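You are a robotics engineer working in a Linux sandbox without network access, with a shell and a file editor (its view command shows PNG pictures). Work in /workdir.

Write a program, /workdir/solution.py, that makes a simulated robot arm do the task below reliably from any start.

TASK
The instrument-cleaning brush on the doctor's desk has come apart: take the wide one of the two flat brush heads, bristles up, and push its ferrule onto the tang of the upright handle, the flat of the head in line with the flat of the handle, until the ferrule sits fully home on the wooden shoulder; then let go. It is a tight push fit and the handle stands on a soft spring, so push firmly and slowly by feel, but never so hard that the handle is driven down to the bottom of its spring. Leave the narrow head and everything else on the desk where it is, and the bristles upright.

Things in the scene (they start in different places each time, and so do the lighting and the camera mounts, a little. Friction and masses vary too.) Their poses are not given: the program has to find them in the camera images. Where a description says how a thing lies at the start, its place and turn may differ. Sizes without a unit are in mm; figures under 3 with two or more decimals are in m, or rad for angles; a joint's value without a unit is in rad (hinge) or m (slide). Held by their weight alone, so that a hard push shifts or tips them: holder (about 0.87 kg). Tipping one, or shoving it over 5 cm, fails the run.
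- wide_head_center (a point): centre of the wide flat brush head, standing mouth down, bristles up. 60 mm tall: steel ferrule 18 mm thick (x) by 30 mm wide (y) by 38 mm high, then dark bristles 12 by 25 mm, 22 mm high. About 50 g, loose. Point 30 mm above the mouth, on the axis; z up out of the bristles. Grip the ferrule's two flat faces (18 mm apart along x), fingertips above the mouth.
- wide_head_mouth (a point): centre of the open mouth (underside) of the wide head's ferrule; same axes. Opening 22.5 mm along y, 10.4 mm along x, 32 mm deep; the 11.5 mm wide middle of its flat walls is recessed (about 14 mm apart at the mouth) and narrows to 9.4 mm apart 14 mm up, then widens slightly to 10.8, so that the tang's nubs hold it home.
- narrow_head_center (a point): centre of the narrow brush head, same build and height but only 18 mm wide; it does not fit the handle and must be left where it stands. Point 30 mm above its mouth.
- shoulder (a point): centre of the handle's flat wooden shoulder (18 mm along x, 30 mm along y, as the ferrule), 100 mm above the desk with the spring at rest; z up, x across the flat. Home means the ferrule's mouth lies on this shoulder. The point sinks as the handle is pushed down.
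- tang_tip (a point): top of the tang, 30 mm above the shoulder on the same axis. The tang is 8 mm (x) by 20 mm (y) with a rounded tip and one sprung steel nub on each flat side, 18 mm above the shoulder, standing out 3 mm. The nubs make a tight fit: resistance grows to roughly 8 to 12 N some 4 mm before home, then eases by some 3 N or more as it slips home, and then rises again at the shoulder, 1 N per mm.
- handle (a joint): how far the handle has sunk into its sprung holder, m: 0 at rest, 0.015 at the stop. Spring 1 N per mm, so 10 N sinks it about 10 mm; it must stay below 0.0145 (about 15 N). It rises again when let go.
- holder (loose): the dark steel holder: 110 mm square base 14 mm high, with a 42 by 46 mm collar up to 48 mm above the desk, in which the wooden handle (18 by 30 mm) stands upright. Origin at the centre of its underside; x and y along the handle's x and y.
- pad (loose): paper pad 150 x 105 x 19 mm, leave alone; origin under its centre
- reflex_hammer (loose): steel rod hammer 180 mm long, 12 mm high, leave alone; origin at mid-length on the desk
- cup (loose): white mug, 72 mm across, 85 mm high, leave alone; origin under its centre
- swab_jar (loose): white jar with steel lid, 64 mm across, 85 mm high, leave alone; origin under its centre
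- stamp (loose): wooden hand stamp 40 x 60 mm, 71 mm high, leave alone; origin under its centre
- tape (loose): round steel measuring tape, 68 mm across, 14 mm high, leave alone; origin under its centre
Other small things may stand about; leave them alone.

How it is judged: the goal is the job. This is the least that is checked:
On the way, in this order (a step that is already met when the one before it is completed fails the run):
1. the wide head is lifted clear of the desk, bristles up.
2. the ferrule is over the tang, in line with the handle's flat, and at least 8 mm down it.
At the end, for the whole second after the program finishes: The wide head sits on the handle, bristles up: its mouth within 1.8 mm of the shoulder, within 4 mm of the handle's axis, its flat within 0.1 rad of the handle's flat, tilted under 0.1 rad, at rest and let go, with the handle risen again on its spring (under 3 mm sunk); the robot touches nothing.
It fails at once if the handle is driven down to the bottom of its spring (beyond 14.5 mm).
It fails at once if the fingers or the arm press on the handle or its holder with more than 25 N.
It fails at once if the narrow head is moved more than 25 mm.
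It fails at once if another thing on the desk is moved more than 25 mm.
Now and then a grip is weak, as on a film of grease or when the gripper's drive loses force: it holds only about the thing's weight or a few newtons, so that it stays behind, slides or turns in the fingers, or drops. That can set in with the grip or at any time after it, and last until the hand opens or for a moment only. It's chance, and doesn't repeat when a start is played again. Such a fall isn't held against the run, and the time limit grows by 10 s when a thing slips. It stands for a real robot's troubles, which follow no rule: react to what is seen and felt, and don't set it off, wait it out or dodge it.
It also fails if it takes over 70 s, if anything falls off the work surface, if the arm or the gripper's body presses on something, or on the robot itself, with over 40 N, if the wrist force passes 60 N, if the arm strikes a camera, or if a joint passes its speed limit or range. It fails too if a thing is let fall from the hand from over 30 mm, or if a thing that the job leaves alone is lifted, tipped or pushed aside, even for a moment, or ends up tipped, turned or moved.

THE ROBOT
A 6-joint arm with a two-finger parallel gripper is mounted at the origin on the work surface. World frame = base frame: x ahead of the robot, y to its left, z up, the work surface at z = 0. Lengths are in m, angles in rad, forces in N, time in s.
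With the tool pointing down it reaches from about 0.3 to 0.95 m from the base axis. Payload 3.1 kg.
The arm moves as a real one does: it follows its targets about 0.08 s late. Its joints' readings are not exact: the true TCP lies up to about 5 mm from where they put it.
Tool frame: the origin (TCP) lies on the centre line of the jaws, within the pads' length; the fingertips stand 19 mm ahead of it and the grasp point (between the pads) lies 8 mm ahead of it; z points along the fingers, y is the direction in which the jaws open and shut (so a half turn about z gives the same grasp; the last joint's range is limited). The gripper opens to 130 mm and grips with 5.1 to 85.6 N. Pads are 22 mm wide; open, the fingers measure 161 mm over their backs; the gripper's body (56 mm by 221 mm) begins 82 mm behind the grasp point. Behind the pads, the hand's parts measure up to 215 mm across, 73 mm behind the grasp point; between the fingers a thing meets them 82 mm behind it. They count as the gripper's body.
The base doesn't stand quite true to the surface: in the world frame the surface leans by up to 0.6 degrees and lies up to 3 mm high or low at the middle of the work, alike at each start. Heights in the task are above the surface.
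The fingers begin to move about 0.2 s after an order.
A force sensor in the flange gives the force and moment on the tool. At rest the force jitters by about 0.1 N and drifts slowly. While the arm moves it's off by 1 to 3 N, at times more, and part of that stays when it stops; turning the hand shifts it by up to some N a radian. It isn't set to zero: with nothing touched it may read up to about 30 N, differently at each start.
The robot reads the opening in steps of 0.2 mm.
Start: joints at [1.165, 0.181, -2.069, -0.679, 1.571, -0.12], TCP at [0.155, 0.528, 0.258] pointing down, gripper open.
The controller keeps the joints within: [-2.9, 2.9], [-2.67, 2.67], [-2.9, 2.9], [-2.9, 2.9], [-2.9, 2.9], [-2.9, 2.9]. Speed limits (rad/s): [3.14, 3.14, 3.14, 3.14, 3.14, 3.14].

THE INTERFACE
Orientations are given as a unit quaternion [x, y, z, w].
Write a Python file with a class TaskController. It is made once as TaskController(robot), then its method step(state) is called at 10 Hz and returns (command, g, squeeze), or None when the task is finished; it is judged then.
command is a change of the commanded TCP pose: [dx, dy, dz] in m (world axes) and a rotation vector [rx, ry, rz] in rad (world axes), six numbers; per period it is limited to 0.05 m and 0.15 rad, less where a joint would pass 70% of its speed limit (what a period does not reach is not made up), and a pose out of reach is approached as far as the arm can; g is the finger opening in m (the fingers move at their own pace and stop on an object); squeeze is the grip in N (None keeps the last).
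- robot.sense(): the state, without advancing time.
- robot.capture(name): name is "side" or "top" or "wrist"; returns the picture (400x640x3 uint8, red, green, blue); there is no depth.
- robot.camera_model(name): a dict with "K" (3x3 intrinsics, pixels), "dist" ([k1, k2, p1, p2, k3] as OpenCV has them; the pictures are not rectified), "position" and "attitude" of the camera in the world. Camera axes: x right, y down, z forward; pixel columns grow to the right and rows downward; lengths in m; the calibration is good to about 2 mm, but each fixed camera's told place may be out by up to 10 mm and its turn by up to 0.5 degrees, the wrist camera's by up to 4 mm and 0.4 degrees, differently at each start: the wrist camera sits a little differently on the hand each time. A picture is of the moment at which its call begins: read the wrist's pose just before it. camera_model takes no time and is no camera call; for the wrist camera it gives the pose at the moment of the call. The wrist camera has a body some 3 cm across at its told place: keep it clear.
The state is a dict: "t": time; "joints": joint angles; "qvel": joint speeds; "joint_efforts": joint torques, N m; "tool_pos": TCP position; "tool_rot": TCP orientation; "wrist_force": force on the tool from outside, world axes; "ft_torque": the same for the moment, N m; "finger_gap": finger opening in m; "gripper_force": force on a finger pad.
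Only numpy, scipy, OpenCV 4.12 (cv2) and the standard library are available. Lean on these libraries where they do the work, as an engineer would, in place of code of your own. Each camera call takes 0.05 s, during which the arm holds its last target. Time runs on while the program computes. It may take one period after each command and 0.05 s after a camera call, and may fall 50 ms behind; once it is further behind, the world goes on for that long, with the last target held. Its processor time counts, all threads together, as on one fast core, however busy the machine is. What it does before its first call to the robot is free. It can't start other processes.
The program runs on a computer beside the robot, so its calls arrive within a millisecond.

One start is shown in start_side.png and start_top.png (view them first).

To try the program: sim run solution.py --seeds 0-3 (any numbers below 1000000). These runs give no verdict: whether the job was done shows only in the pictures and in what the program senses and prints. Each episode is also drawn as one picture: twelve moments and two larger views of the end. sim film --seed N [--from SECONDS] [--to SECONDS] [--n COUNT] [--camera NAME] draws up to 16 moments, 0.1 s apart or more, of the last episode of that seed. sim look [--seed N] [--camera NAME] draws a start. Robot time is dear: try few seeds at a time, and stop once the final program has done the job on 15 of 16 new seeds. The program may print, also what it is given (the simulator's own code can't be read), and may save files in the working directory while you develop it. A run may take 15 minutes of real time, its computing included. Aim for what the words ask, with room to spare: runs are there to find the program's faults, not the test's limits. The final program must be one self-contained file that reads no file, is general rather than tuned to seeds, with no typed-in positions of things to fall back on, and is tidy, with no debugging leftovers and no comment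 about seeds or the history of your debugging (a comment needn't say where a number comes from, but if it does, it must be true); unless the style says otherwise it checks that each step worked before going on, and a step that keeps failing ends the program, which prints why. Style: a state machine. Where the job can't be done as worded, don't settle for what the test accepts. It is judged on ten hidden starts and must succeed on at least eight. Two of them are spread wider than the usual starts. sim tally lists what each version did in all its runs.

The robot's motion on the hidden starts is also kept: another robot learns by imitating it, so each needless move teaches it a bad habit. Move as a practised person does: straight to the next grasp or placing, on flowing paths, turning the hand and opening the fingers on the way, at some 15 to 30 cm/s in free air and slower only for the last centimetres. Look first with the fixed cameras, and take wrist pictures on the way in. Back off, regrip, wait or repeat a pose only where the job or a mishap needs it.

```bash
cd /workdir; ls -la; sim --help; nproc; python3 -c "import numpy, scipy, cv2; print(numpy.__version__, scipy.__version__, cv2.__version__)"
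```

View /workdir/start_side.png

View /workdir/start_top.png

```text
total 732
drwxr-xr-x  3 agent agent   4096 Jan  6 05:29 .
drwxr-xr-x 23 root  root    4096 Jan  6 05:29 ..
drwxr-xr-x  2 agent agent   4096 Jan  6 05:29 pics
-rw-r--r--  1 agent agent 372654 Jan  1  1970 start_side.png
-rw-r--r--  1 agent agent 361474 Jan  1  1970 start_top.png
usage: sim [-h] {run,look,film,tally} ...

positional arguments:
  {run,look,film,tally}

options:
  -h, --help            show this help message and exit
4
2.3.5 1.16.1 4.12.0
```

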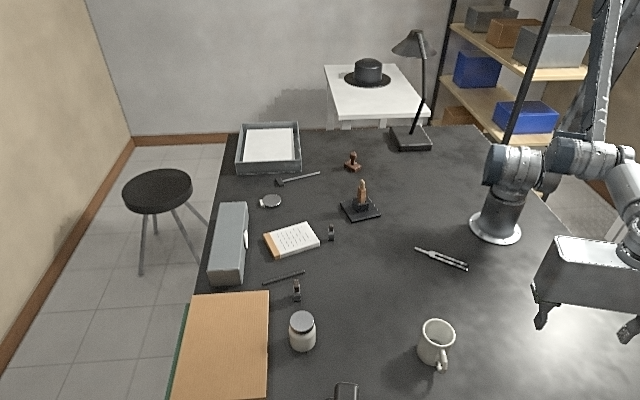

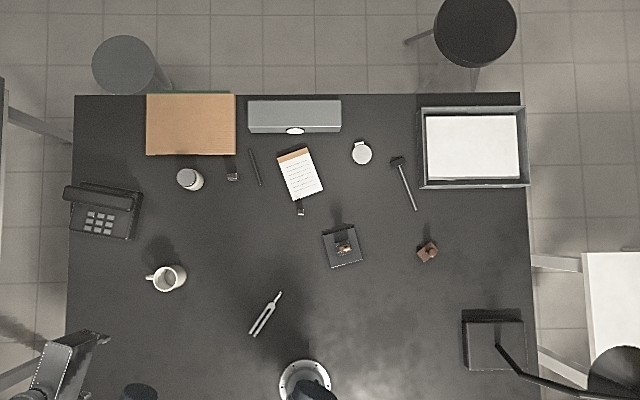

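```bash
cd /workdir; for c in run look film tally; do sim $c --help; done; ls pics; sim look --seed 1; sim look --seed 1 --camera wrist; ls -la pics
```

```text
usage: sim run [-h] [--seeds SEEDS] [--film] program

positional arguments:
  program

options:
  -h, --help     show this help message and exit
  --seeds SEEDS
  --film
usage: sim look [-h] [--seed SEED] [--camera CAMERA]

options:
  -h, --help       show this help message and exit
  --seed SEED
  --camera CAMERA
usage: sim film [-h] [--seed SEED] [--from START] [--to STOP] [--n N]
                [--camera CAMERA]

options:
  -h, --help       show this help message and exit
  --seed SEED
  --from START
  --to STOP
  --n N
  --camera CAMERA
usage: sim tally [-h] [program]

positional arguments:
  program

options:
  -h, --help  show this help message and exit
picture: /workdir/pics/look_1.png
picture: /workdir/pics/look_2.png
total 644
drwxr-xr-x 2 agent agent   4096 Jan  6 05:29 .
drwxr-xr-x 3 agent agent   4096 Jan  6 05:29 ..
-rw-r--r-- 1 agent agent 363018 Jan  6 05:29 look_1.png
-rw-r--r-- 1 agent agent 285241 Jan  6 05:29 look_2.png
```

View /workdir/pics/look_1.png

View /workdir/pics/look_2.png

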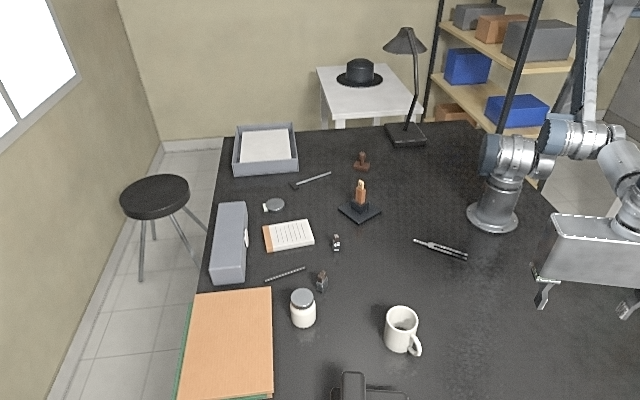

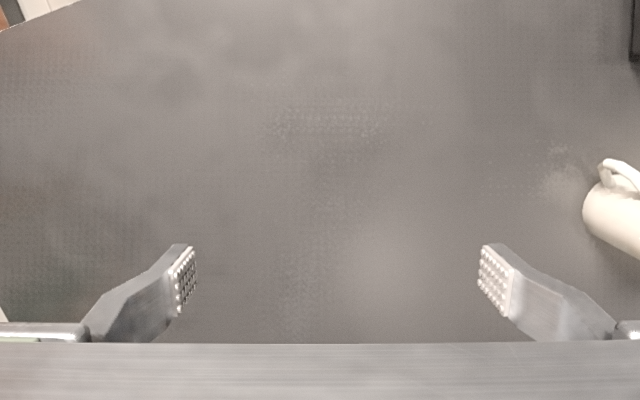

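```bash
cd /workdir; mkdir -p data; cat > probe0.py <<'E'
import numpy as np, pickle, time, os, glob
class TaskController:
    def __init__(s, robot):
        s.r=robot
    def step(s, st):
        d={'st':st}
        for n in ('side','top','wrist'):
            d[n]=(s.r.camera_model(n), s.r.capture(n))
        k=len(glob.glob('/workdir/data/p0_*.pkl'))
        pickle.dump(d,open(f'/workdir/data/p0_{k:03d}_{os.getpid()}.pkl','wb'))
        print(k,st)
        for n in ('side','top','wrist'): print(n,d[n][0])
        return None
E
time sim run probe0.py --seeds 0-1; ls data pics
```

```text
seed 0: ran (1.45 s)
  peaks (forces smoothed over 0.04 s; joint_speed as a share of its limit): {'wrist_N': 0.02, 'joint_speed': 0.0}
  printed:
    1 {'t': 0.0, 'joints': array([ 1.16341606,  0.18483837, -2.06938398, -0.67683137,  1.56966573,
           -0.12009373]), 'qvel': array([ 0.00105083, -0.00054359, -0.00154276, -0.0003585 , -0.00160111,
           -0.00026416]), 'joint_efforts': array([ 8.86677778e-02, -2.20088494e+01,  1.84006731e+01, -4.43368435e+00,
            9.75067939e-02,  8.12846719e-03]), 'tool_pos': array([0.1558422 , 0.52688149, 0.25479489]), 'tool_rot': array([ 0.80104091,  0.59860026, -0.00257705,  0.00213323]), 'wrist_force': array([  3.61339538,   6.6546934 , -11.12809564]), 'ft_torque': array([ 0.1725403 , -0.21570566, -0.0721435 ]), 'gripper_force': 0.0, 'finger_gap': 0.130338}
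    side {'K': array([[371.93877313,   0.        , 319.45155308],
           [  0.        , 371.93877313, 207.00795847],
           [  0.        ,   0.        ,   1.        ]]), 'dist': array([-0.01100537,  0.        ,  0.        ,  0.        ,  0.        ]), 'position': array([0.67261052, 0.86910863, 0.79677851]), 'attitude': array([ 0.03694437,  0.89761439, -0.43839283, -0.02711547])}
    top {'K': array([[373.75432227,   0.        , 313.43166397],
           [  0.        , 373.75432227, 200.56392495],
           [  0.        ,   0.        ,   1.        ]]), 'dist': array([0.02722991, 0.        , 0.        , 0.        , 0.        ]), 'position': array([ 0.4672978 , -0.02806945,  1.23685269]), 'attitude': array([-0.7026251 ,  0.70980793, -0.03561519,  0.03496035])}
    wrist {'K': array([[412.86762757,   0.        , 318.70815262],
           [  0.        , 412.86762757, 202.32800063],
           [  0.        ,   0.        ,   1.        ]]), 'dist': array([-0.0428719,  0.       ,  0.       ,  0.       ,  0.       ]), 'position': array([0.1671225 , 0.60387134, 0.41302066]), 'attitude': array([ 0.98120724, -0.1421372 , -0.01909726,  0.12909168])}
seed 1: ran (1.45 s)
  peaks (forces smoothed over 0.04 s; joint_speed as a share of its limit): {'wrist_N': 0.02, 'joint_speed': 0.0}
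  printed:
    0 {'t': 0.0, 'joints': array([ 1.16341988,  0.18484186, -2.0693893 , -0.67683517,  1.56966681,
           -0.12008364]), 'qvel': array([-0.00039452,  0.00047529, -0.00123449,  0.00042439,  0.00242085,
            0.00155955]), 'joint_efforts': array([ 9.30698712e-02, -2.20354689e+01,  1.84107202e+01, -4.43066967e+00,
            1.19938882e-01,  1.89123919e-02]), 'tool_pos': array([0.15583938, 0.52688083, 0.25479126]), 'tool_rot': array([ 0.80104278,  0.59859774, -0.00257948,  0.00213403]), 'wrist_force': array([ 0.91080453, -6.55105949, -2.87511356]), 'ft_torque': array([-0.06667731,  0.02687924, -0.07005526]), 'gripper_force': 0.0, 'finger_gap': 0.130338}
    side {'K': array([[371.93877313,   0.        , 319.45155308],
           [  0.        , 371.93877313, 207.00795847],
           [  0.        ,   0.        ,   1.        ]]), 'dist': array([-0.01100537,  0.        ,  0.        ,  0.        ,  0.        ]), 'position': array([0.6722362 , 0.88300303, 0.81169378]), 'attitude': array([ 0.05930315,  0.89767609, -0.43627689, -0.01797913])}
    top {'K': array([[373.75432227,   0.        , 313.43166397],
           [  0.        , 373.75432227, 200.56392495],
           [  0.        ,   0.        ,   1.        ]]), 'dist': array([0.02722991, 0.        , 0.        , 0.        , 0.        ]), 'position': array([ 0.44478167, -0.01600937,  1.25467191]), 'attitude': array([-0.69883627,  0.71317211, -0.03673604,  0.0407906 ])}
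    wrist {'K': array([[412.86762757,   0.        , 318.70815262],
           [  0.        , 412.86762757, 202.32800063],
           [  0.        ,   0.        ,   1.        ]]), 'dist': array([-0.0428719,  0.       ,  0.       ,  0.       ,  0.       ]), 'position': array([0.16712163, 0.60387168, 0.41301925]), 'attitude': array([ 0.98120724, -0.1421372 , -0.01909726,  0.12909168])}
2 run
data:
p0_000_1002.pkl
p0_001_1001.pkl

pics:
look_1.png
look_2.png

real	0m3.000s
user	0m0.027s
sys	0m0.004s
```

```bash
cd /workdir; rm data/*; cat > probe0.py <<'E'
import numpy as np, pickle, os
class TaskController:
    def __init__(s, robot):
        s.r=robot
    def step(s, st):
        d={'st':st}
        for n in ('side','top'):
            d[n]=(s.r.camera_model(n), s.r.capture(n))
        k='%08d'%int(abs(d['top'][0]['position'][0])*1e8)
        pickle.dump(d,open(f'/workdir/data/p0_{k}.pkl','wb'))
        print('KEY',k)
        return None
E
sim run probe0.py --seeds 0-23 > p0.log; cat > ren.py <<'E'
import re,sys,os
t=open(sys.argv[1]).read()
for m in re.finditer(r'seed (\d+):.*?KEY (\d+)',t,re.S):
    os.rename(f'data/p0_{m[2]}.pkl',f'data/s{int(m[1]):03d}.pkl')
E
python3 ren.py p0.log; cat > mont.py <<'E'
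import pickle,cv2,numpy as np
for n,(x0,x1,y0,y1) in (('top',(130,470,90,330)),('side',(190,530,120,360))):
  for b in range(2):
    ims=[pickle.load(open(f'data/s{i:03d}.pkl','rb'))[n][1][y0:y1,x0:x1,::-1] for i in range(12*b,12*b+12)]
    m=np.vstack([np.hstack(ims[i*4:i*4+4]) for i in range(3)])
    cv2.imwrite(f'pics/m_{n}{b}.png',cv2.resize(m,None,fx=1.4,fy=1.4,interpolation=cv2.INTER_CUBIC))
E
python3 mont.py
```

View /workdir/pics/m_top0.png

View /workdir/pics/m_side0.png

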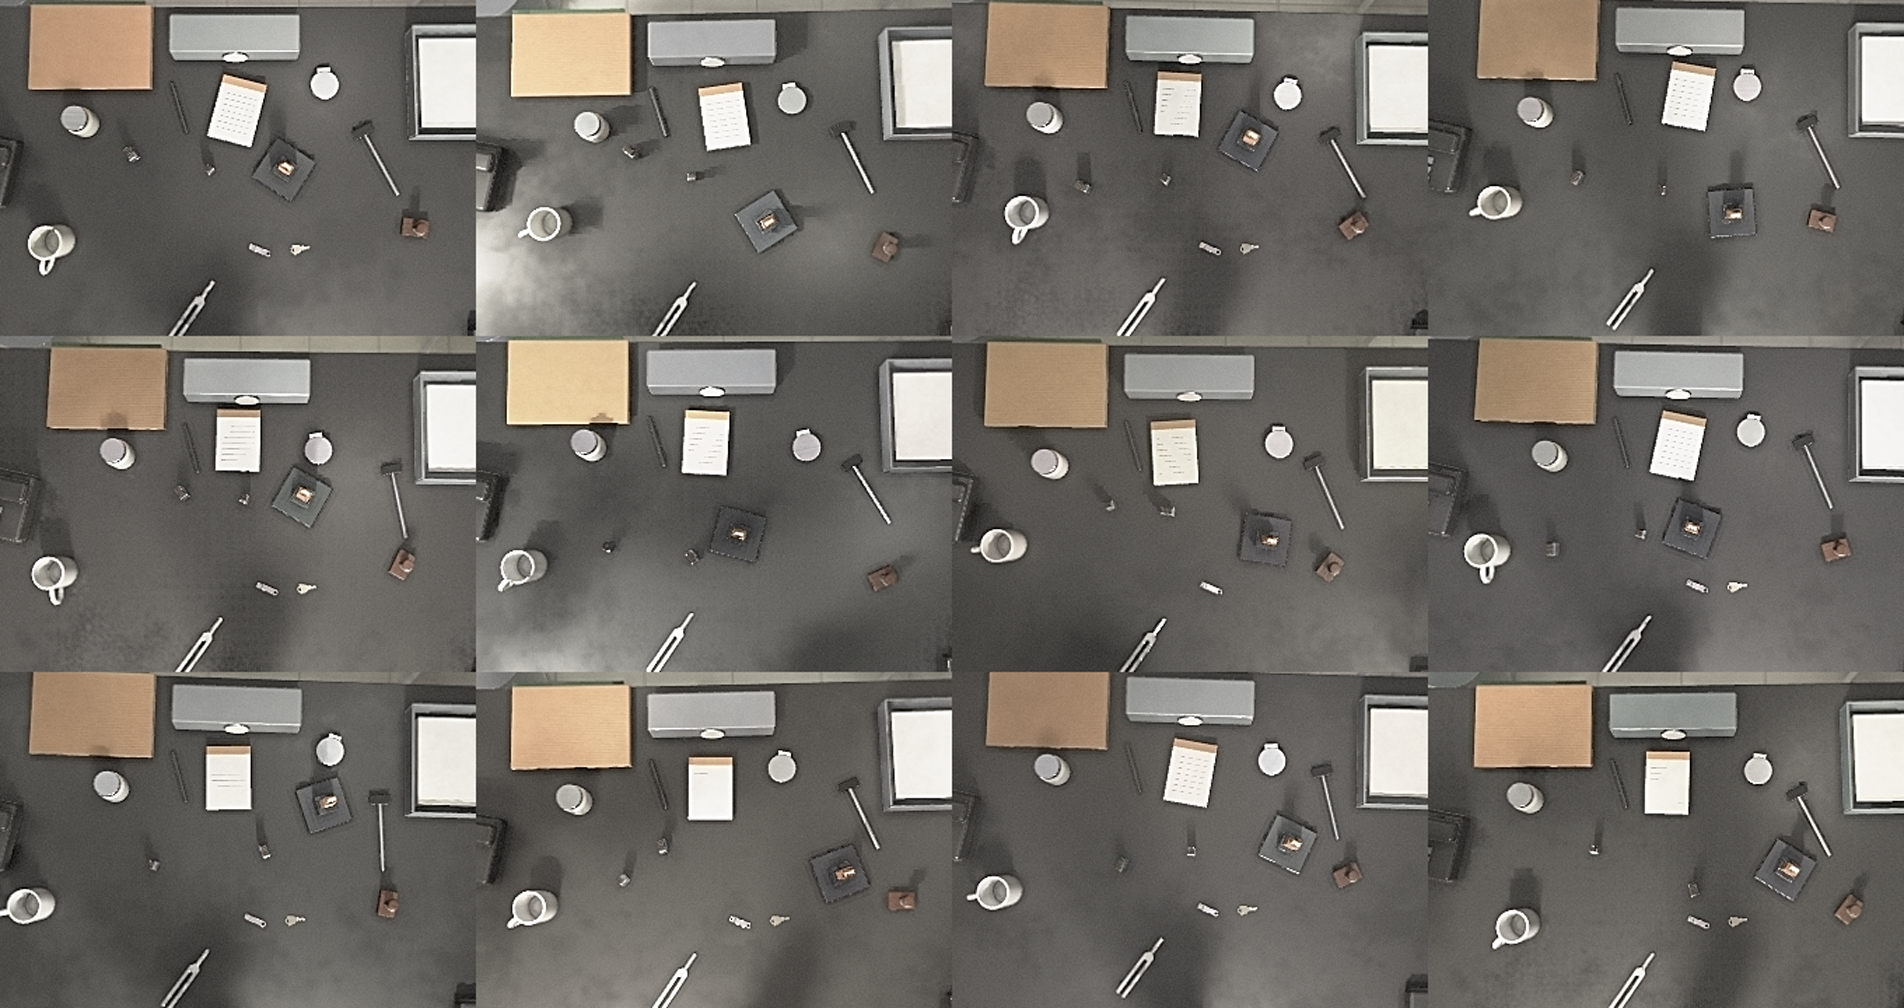

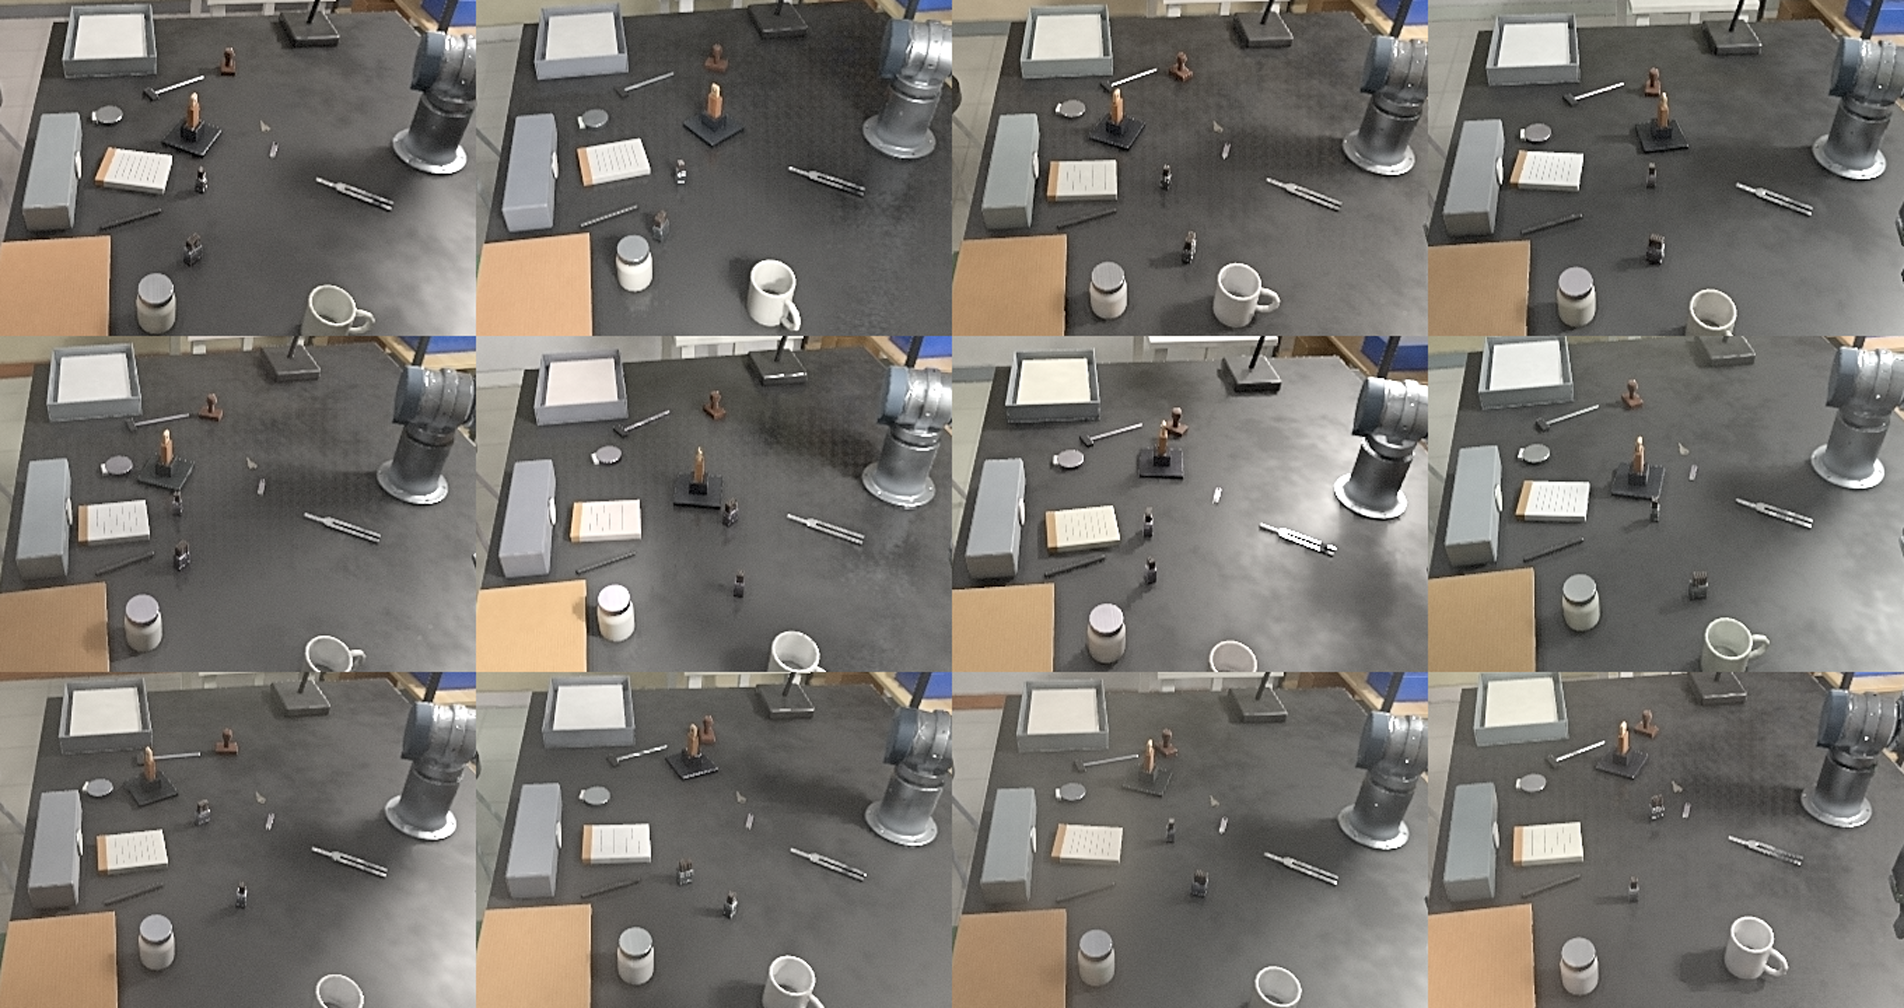

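```bash
cd /workdir; cat > lib.py <<'E'
import numpy as np, cv2, pickle
from scipy.spatial.transform import Rotation as Rot
class View:
    def __init__(s, model, img):
        s.K=np.asarray(model['K']); s.dist=np.asarray(model['dist']); s.pos=np.asarray(model['position']); s.R=Rot.from_quat(model['attitude']).as_matrix(); s.img=img
    def project(s,P):
        q=(np.asarray(P)-s.pos)@s.R
        xy=q[...,:2]/q[...,2:]
        r2=(xy**2).sum(-1,keepdims=True)
        return xy*(1+s.dist[0]*r2)*s.K[0,0]+s.K[:2,2]
    def rays(s,uv):
        n=cv2.undistortPoints(np.asarray(uv,float).reshape(-1,1,2),s.K,s.dist).reshape(-1,2)
        return np.c_[n,np.ones(len(n))]@s.R.T
    def at(s,uv,z):
        d=s.rays(uv); return s.pos+d*((z-s.pos[2])/d[:,2:])
def load(i):
    d=pickle.load(open(f'/workdir/data/s{i:03d}.pkl','rb'))
    return View(*d['side']),View(*d['top'])
E
cat > t1.py <<'E'
from lib import *
out=[]
for i in (0,5,10,11,6,1):
    row=[]
    for v in load(i):
        g=cv2.cvtColor(v.img,cv2.COLOR_RGB2GRAY)
        d=cv2.absdiff(g,cv2.medianBlur(g,21))
        l=np.abs(cv2.Laplacian(cv2.GaussianBlur(g.astype(np.float32),(0,0),.7),-1))
        c=v.project([.55,.08,0]).astype(int)
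        sl=np.s_[c[1]-80:c[1]+80,c[0]-110:c[0]+110]
        row+= [np.clip(d[sl]*6.,0,255),np.clip(l[sl]*12,0,255)]
    out.append(np.hstack(row))
cv2.imwrite('pics/t.png',cv2.resize(np.vstack(out),None,fx=1.8,fy=1.8))
E
python3 t1.py
```

View /workdir/pics/t.png

```text
[ WARN:0@0.286] global loadsave.cpp:1063 imwrite_ Unsupported depth image for selected encoder is fallbacked to CV_8U.
```

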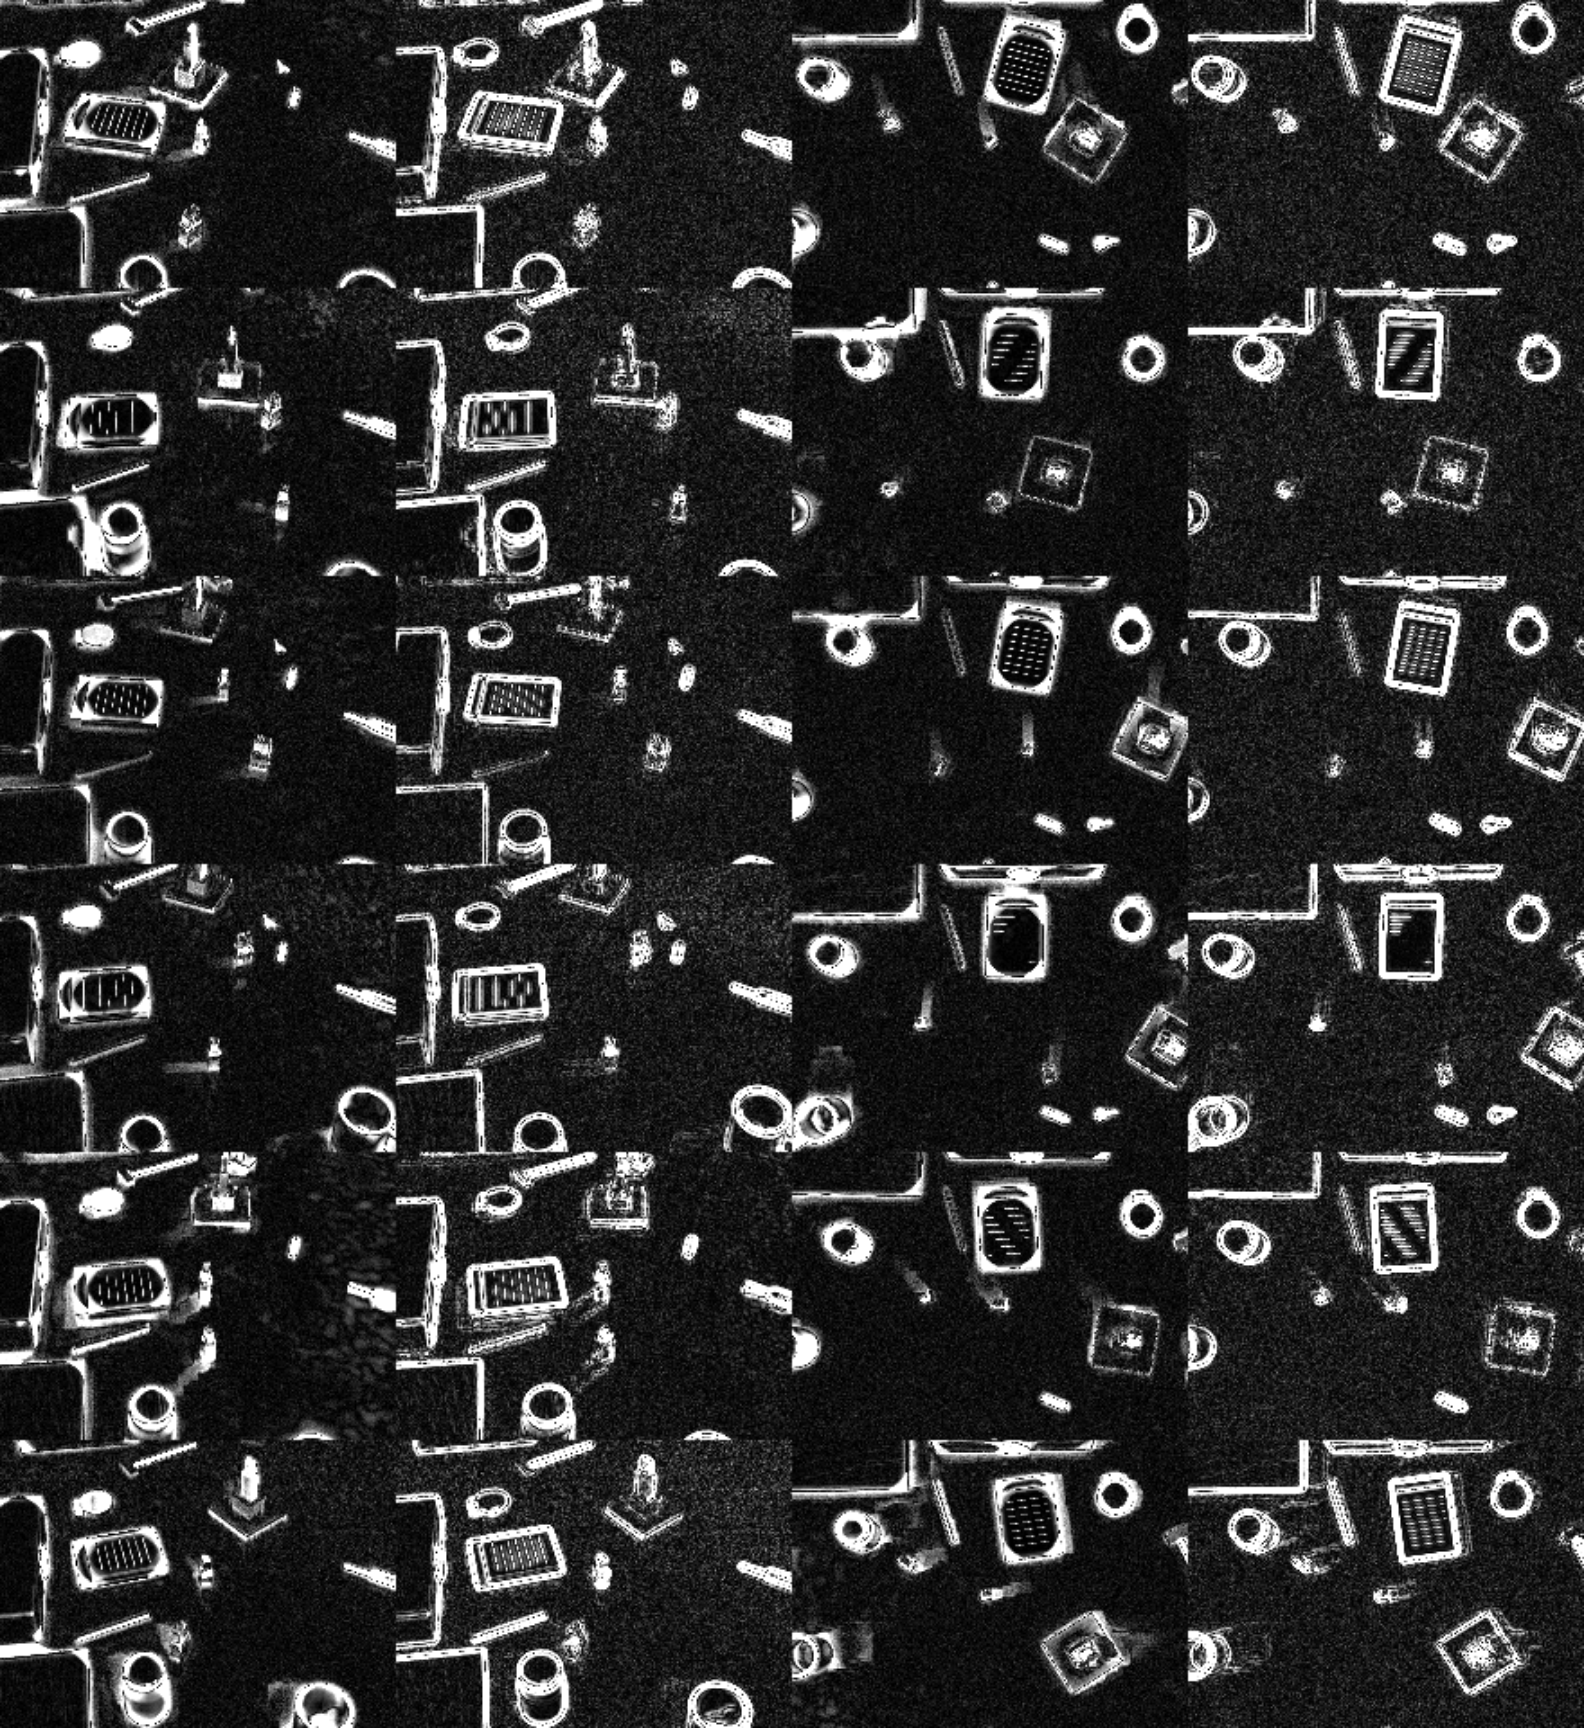

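```bash
cd /workdir; cat > coarse.py <<'E'
from lib import *
from scipy import ndimage
GX,GY=np.meshgrid(np.arange(.30,.80,.004),np.arange(-.40,.42,.004),indexing='ij')
def texture(img):
    g=cv2.cvtColor(img,cv2.COLOR_RGB2GRAY).astype(np.float32)
    l=np.abs(cv2.Laplacian(cv2.GaussianBlur(g,(0,0),.7),-1))
    e=cv2.GaussianBlur(l,(0,0),1.3)
    return np.clip((e-3.5)/5.5,0,1)
def layer(v,m,z):
    uv=v.project(np.dstack([GX,GY,np.full_like(GX,z)])).astype(np.float32)
    return cv2.remap(m,uv,None,cv2.INTER_LINEAR)
def disc(r0,r1):
    n=int(r1/.004); a=np.hypot(*np.mgrid[-n:n+1,-n:n+1])*.004
    k=((a>=r0)&(a<=r1)).astype(np.float32); return k/k.sum()
def peaks(s,n,size=11):
    m=(s==ndimage.maximum_filter(s,size))&(s>0)
    idx=np.argwhere(m); idx=idx[np.argsort(-s[m])][:n]
    return [(GX[i,j],GY[i,j],s[i,j]) for i,j in idx]
def wood(img):
    f=cv2.GaussianBlur(img.astype(np.float32),(0,0),.8)
    return np.clip(((f[...,0]-f[...,2])/(f[...,0]+20)-.12)/.15,0,1)
def bright(img):
    g=cv2.cvtColor(img,cv2.COLOR_RGB2GRAY)
    return cv2.GaussianBlur(np.clip((g.astype(np.float32)-cv2.medianBlur(g,31)-30)/40,0,1),(0,0),1)
def heads(side,top):
    ts,tt=texture(side.img),texture(top.img)
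    col=np.min([layer(side,ts,z) for z in (.005,.02,.035,.05)],0)*.5+np.mean([layer(side,ts,z) for z in (.005,.02,.035,.05)],0)*.5
    t=layer(top,tt,.035)
    blob=cv2.filter2D(t,-1,disc(0,.009))-1.5*cv2.filter2D(t,-1,disc(.026,.036))
    blob=cv2.dilate(blob,np.ones((3,3)))
    mid=layer(side,ts,.03)
    sh=lambda a,k:np.roll(a,k,0)
    col=col-.5*np.minimum(sh(mid,7),sh(mid,-7))-.25*(sh(mid,7)+sh(mid,-7))
    b=cv2.filter2D(layer(top,bright(top.img),.035),-1,disc(0,.012))
    s=np.sqrt(np.clip(cv2.GaussianBlur(col,(0,0),1),0,1)*np.clip(blob,0,1))*np.clip(1-1.5*b,0,1)
    return peaks(s,4)
def handle(side,top):
    ws,wt=wood(side.img),wood(top.img)
    col=np.mean([layer(side,ws,z) for z in (.06,.075,.09,.105)],0)
    col=col-.5*(np.roll(col,8,0)+np.roll(col,-8,0))
    t=layer(top,wt,.1)
    blob=cv2.filter2D(t,-1,disc(0,.012))-2*cv2.filter2D(t,-1,disc(.026,.044))
    return peaks(np.sqrt(np.clip(cv2.GaussianBlur(col,(0,0),1),0,1)*np.clip(blob,0,1)),3)
if __name__=='__main__':
    ims=[]
    for i in range(24):
        s,t=load(i); h=heads(s,t); H=handle(s,t)
        print(i,np.round(h,3).tolist(),'|',np.round(H,3).tolist())
        im=t.img[...,::-1].copy()
        for k,p in enumerate(h[:3]): cv2.circle(im,tuple(t.project([p[0],p[1],.03]).round().astype(int)),9,(0,255,0) if k<2 else (0,0,255))
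        cv2.circle(im,tuple(t.project([*H[0][:2],.1]).round().astype(int)),9,(255,255,0))
        ims.append(im[110:310,160:460])
    cv2.imwrite('pics/t.png',np.vstack([np.hstack(ims[i*6:i*6+6]) for i in range(4)]))
E
python3 coarse.py
```

View /workdir/pics/t.png

```text
0 [[0.544, 0.068, 0.779], [0.588, 0.272, 0.689], [0.74, 0.316, 0.67], [0.72, -0.16, 0.637]] | [[0.552, -0.084, 0.665], [0.424, -0.356, 0.528], [0.748, 0.032, 0.414]]
1 [[0.54, 0.08, 0.826], [0.736, 0.368, 0.723], [0.736, 0.3, 0.717], [0.6, 0.224, 0.711]] | [[0.428, -0.088, 0.56], [0.372, -0.336, 0.461], [0.732, 0.052, 0.208]]
2 [[0.516, 0.272, 0.857], [0.54, 0.08, 0.853], [0.752, 0.412, 0.705], [0.752, 0.348, 0.619]] | [[0.628, -0.116, 0.768], [0.772, 0.08, 0.514], [0.44, -0.344, 0.48]]
3 [[0.476, 0.032, 0.812], [0.74, 0.376, 0.71], [0.5, 0.24, 0.709], [0.624, -0.388, 0.652]] | [[0.436, -0.112, 0.607], [0.424, -0.304, 0.582], [0.764, 0.016, 0.514]]
4 [[0.584, 0.172, 0.837], [0.572, 0.032, 0.821], [0.376, -0.004, 0.677], [0.408, 0.412, 0.631]] | [[0.576, -0.108, 0.589], [0.432, -0.324, 0.403], [0.768, 0.068, 0.25]]
5 [[0.424, 0.076, 0.853], [0.456, 0.268, 0.826], [0.736, 0.38, 0.644], [0.62, -0.38, 0.629]] | [[0.476, -0.032, 0.562], [0.38, -0.348, 0.523], [0.748, 0.06, 0.38]]
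6 [[0.556, 0.208, 0.848], [0.544, 0.068, 0.837], [0.74, 0.316, 0.739], [0.736, 0.28, 0.739]] | [[0.476, -0.16, 0.656], [0.42, -0.292, 0.403], [0.736, 0.084, 0.318]]
7 [[0.488, 0.1, 0.824], [0.74, 0.352, 0.754], [0.464, 0.044, 0.716], [0.444, 0.304, 0.715]] | [[0.748, 0.036, 0.498], [0.464, -0.336, 0.425], [0.5, -0.02, 0.418]]
8 [[0.392, 0.412, 0.872], [0.48, 0.184, 0.789], [0.736, 0.408, 0.746], [0.736, 0.352, 0.742]] | [[0.752, 0.064, 0.659], [0.416, -0.324, 0.615], [0.636, -0.188, 0.614]]
9 [[0.472, 0.248, 0.722], [0.556, 0.156, 0.696], [0.74, 0.296, 0.682], [0.46, -0.328, 0.634]] | [[0.48, -0.256, 0.64], [0.748, 0.068, 0.495], [0.42, -0.368, 0.454]]
10 [[0.504, 0.02, 0.829], [0.464, 0.168, 0.794], [0.74, 0.412, 0.755], [0.736, 0.272, 0.711]] | [[0.528, -0.212, 0.603], [0.748, 0.04, 0.455], [0.46, -0.336, 0.352]]
11 [[0.44, -0.032, 0.801], [0.54, 0.204, 0.673], [0.376, -0.012, 0.569], [0.756, 0.208, 0.499]] | [[0.488, -0.236, 0.574], [0.404, -0.368, 0.284], [0.44, -0.024, 0.001]]
12 [[0.524, 0.032, 0.824], [0.572, 0.248, 0.729], [0.512, -0.16, 0.641], [0.656, 0.152, 0.62]] | [[0.516, -0.1, 0.657], [0.772, 0.076, 0.497], [0.436, -0.352, 0.492]]
13 [[0.504, 0.088, 0.832], [0.636, 0.252, 0.666], [0.368, -0.008, 0.652], [0.74, 0.228, 0.59]] | [[0.676, -0.14, 0.779], [0.388, -0.34, 0.72], [0.772, 0.088, 0.564]]
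14 [[0.504, 0.2, 0.987], [0.608, 0.176, 0.808], [0.74, 0.3, 0.683], [0.74, 0.408, 0.666]] | [[0.672, -0.2, 0.735], [0.392, -0.276, 0.501], [0.748, 0.072, 0.267]]
15 [[0.496, 0.24, 0.844], [0.736, 0.408, 0.742], [0.464, -0.008, 0.741], [0.736, 0.292, 0.689]] | [[0.5, -0.184, 0.676], [0.364, -0.312, 0.622], [0.768, 0.072, 0.475]]
16 [[0.54, 0.28, 0.834], [0.556, 0.032, 0.786], [0.476, 0.416, 0.687], [0.452, -0.12, 0.623]] | [[0.464, -0.06, 0.648], [0.432, -0.368, 0.49], [0.752, 0.024, 0.111]]
17 [[0.524, 0.204, 0.822], [0.516, -0.008, 0.78], [0.736, 0.284, 0.646], [0.736, 0.4, 0.623]] | [[0.432, -0.364, 0.554], [0.608, -0.18, 0.456], [0.72, 0.052, 0.449]]
18 [[0.508, 0.176, 0.742], [0.528, 0.088, 0.711], [0.736, 0.4, 0.666], [0.74, 0.28, 0.618]] | [[0.432, -0.36, 0.538], [0.476, -0.172, 0.449], [0.764, 0.084, 0.389]]
19 [[0.504, 0.296, 0.748], [0.444, 0.06, 0.743], [0.504, 0.272, 0.724], [0.748, 0.364, 0.717]] | [[0.592, -0.172, 0.72], [0.392, -0.288, 0.614], [0.744, 0.036, 0.57]]
20 [[0.516, 0.2, 0.933], [0.632, -0.392, 0.832], [0.496, -0.036, 0.759], [0.744, 0.276, 0.677]] | [[0.532, -0.232, 0.609], [0.748, 0.06, 0.31], [0.36, -0.368, 0.3]]
21 [[0.4, 0.412, 0.861], [0.54, 0.092, 0.824], [0.572, 0.244, 0.754], [0.368, 0.0, 0.646]] | [[0.568, -0.136, 0.729], [0.396, -0.3, 0.591], [0.768, 0.068, 0.495]]
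22 [[0.736, 0.276, 0.777], [0.524, 0.232, 0.74], [0.556, -0.092, 0.736], [0.736, 0.376, 0.726]] | [[0.608, -0.14, 0.556], [0.76, 0.036, 0.483], [0.424, -0.36, 0.333]]
23 [[0.552, 0.092, 0.833], [0.628, -0.396, 0.827], [0.736, 0.38, 0.761], [0.736, 0.272, 0.701]] | [[0.56, -0.204, 0.71], [0.42, -0.364, 0.55], [0.76, 0.048, 0.537]]
```

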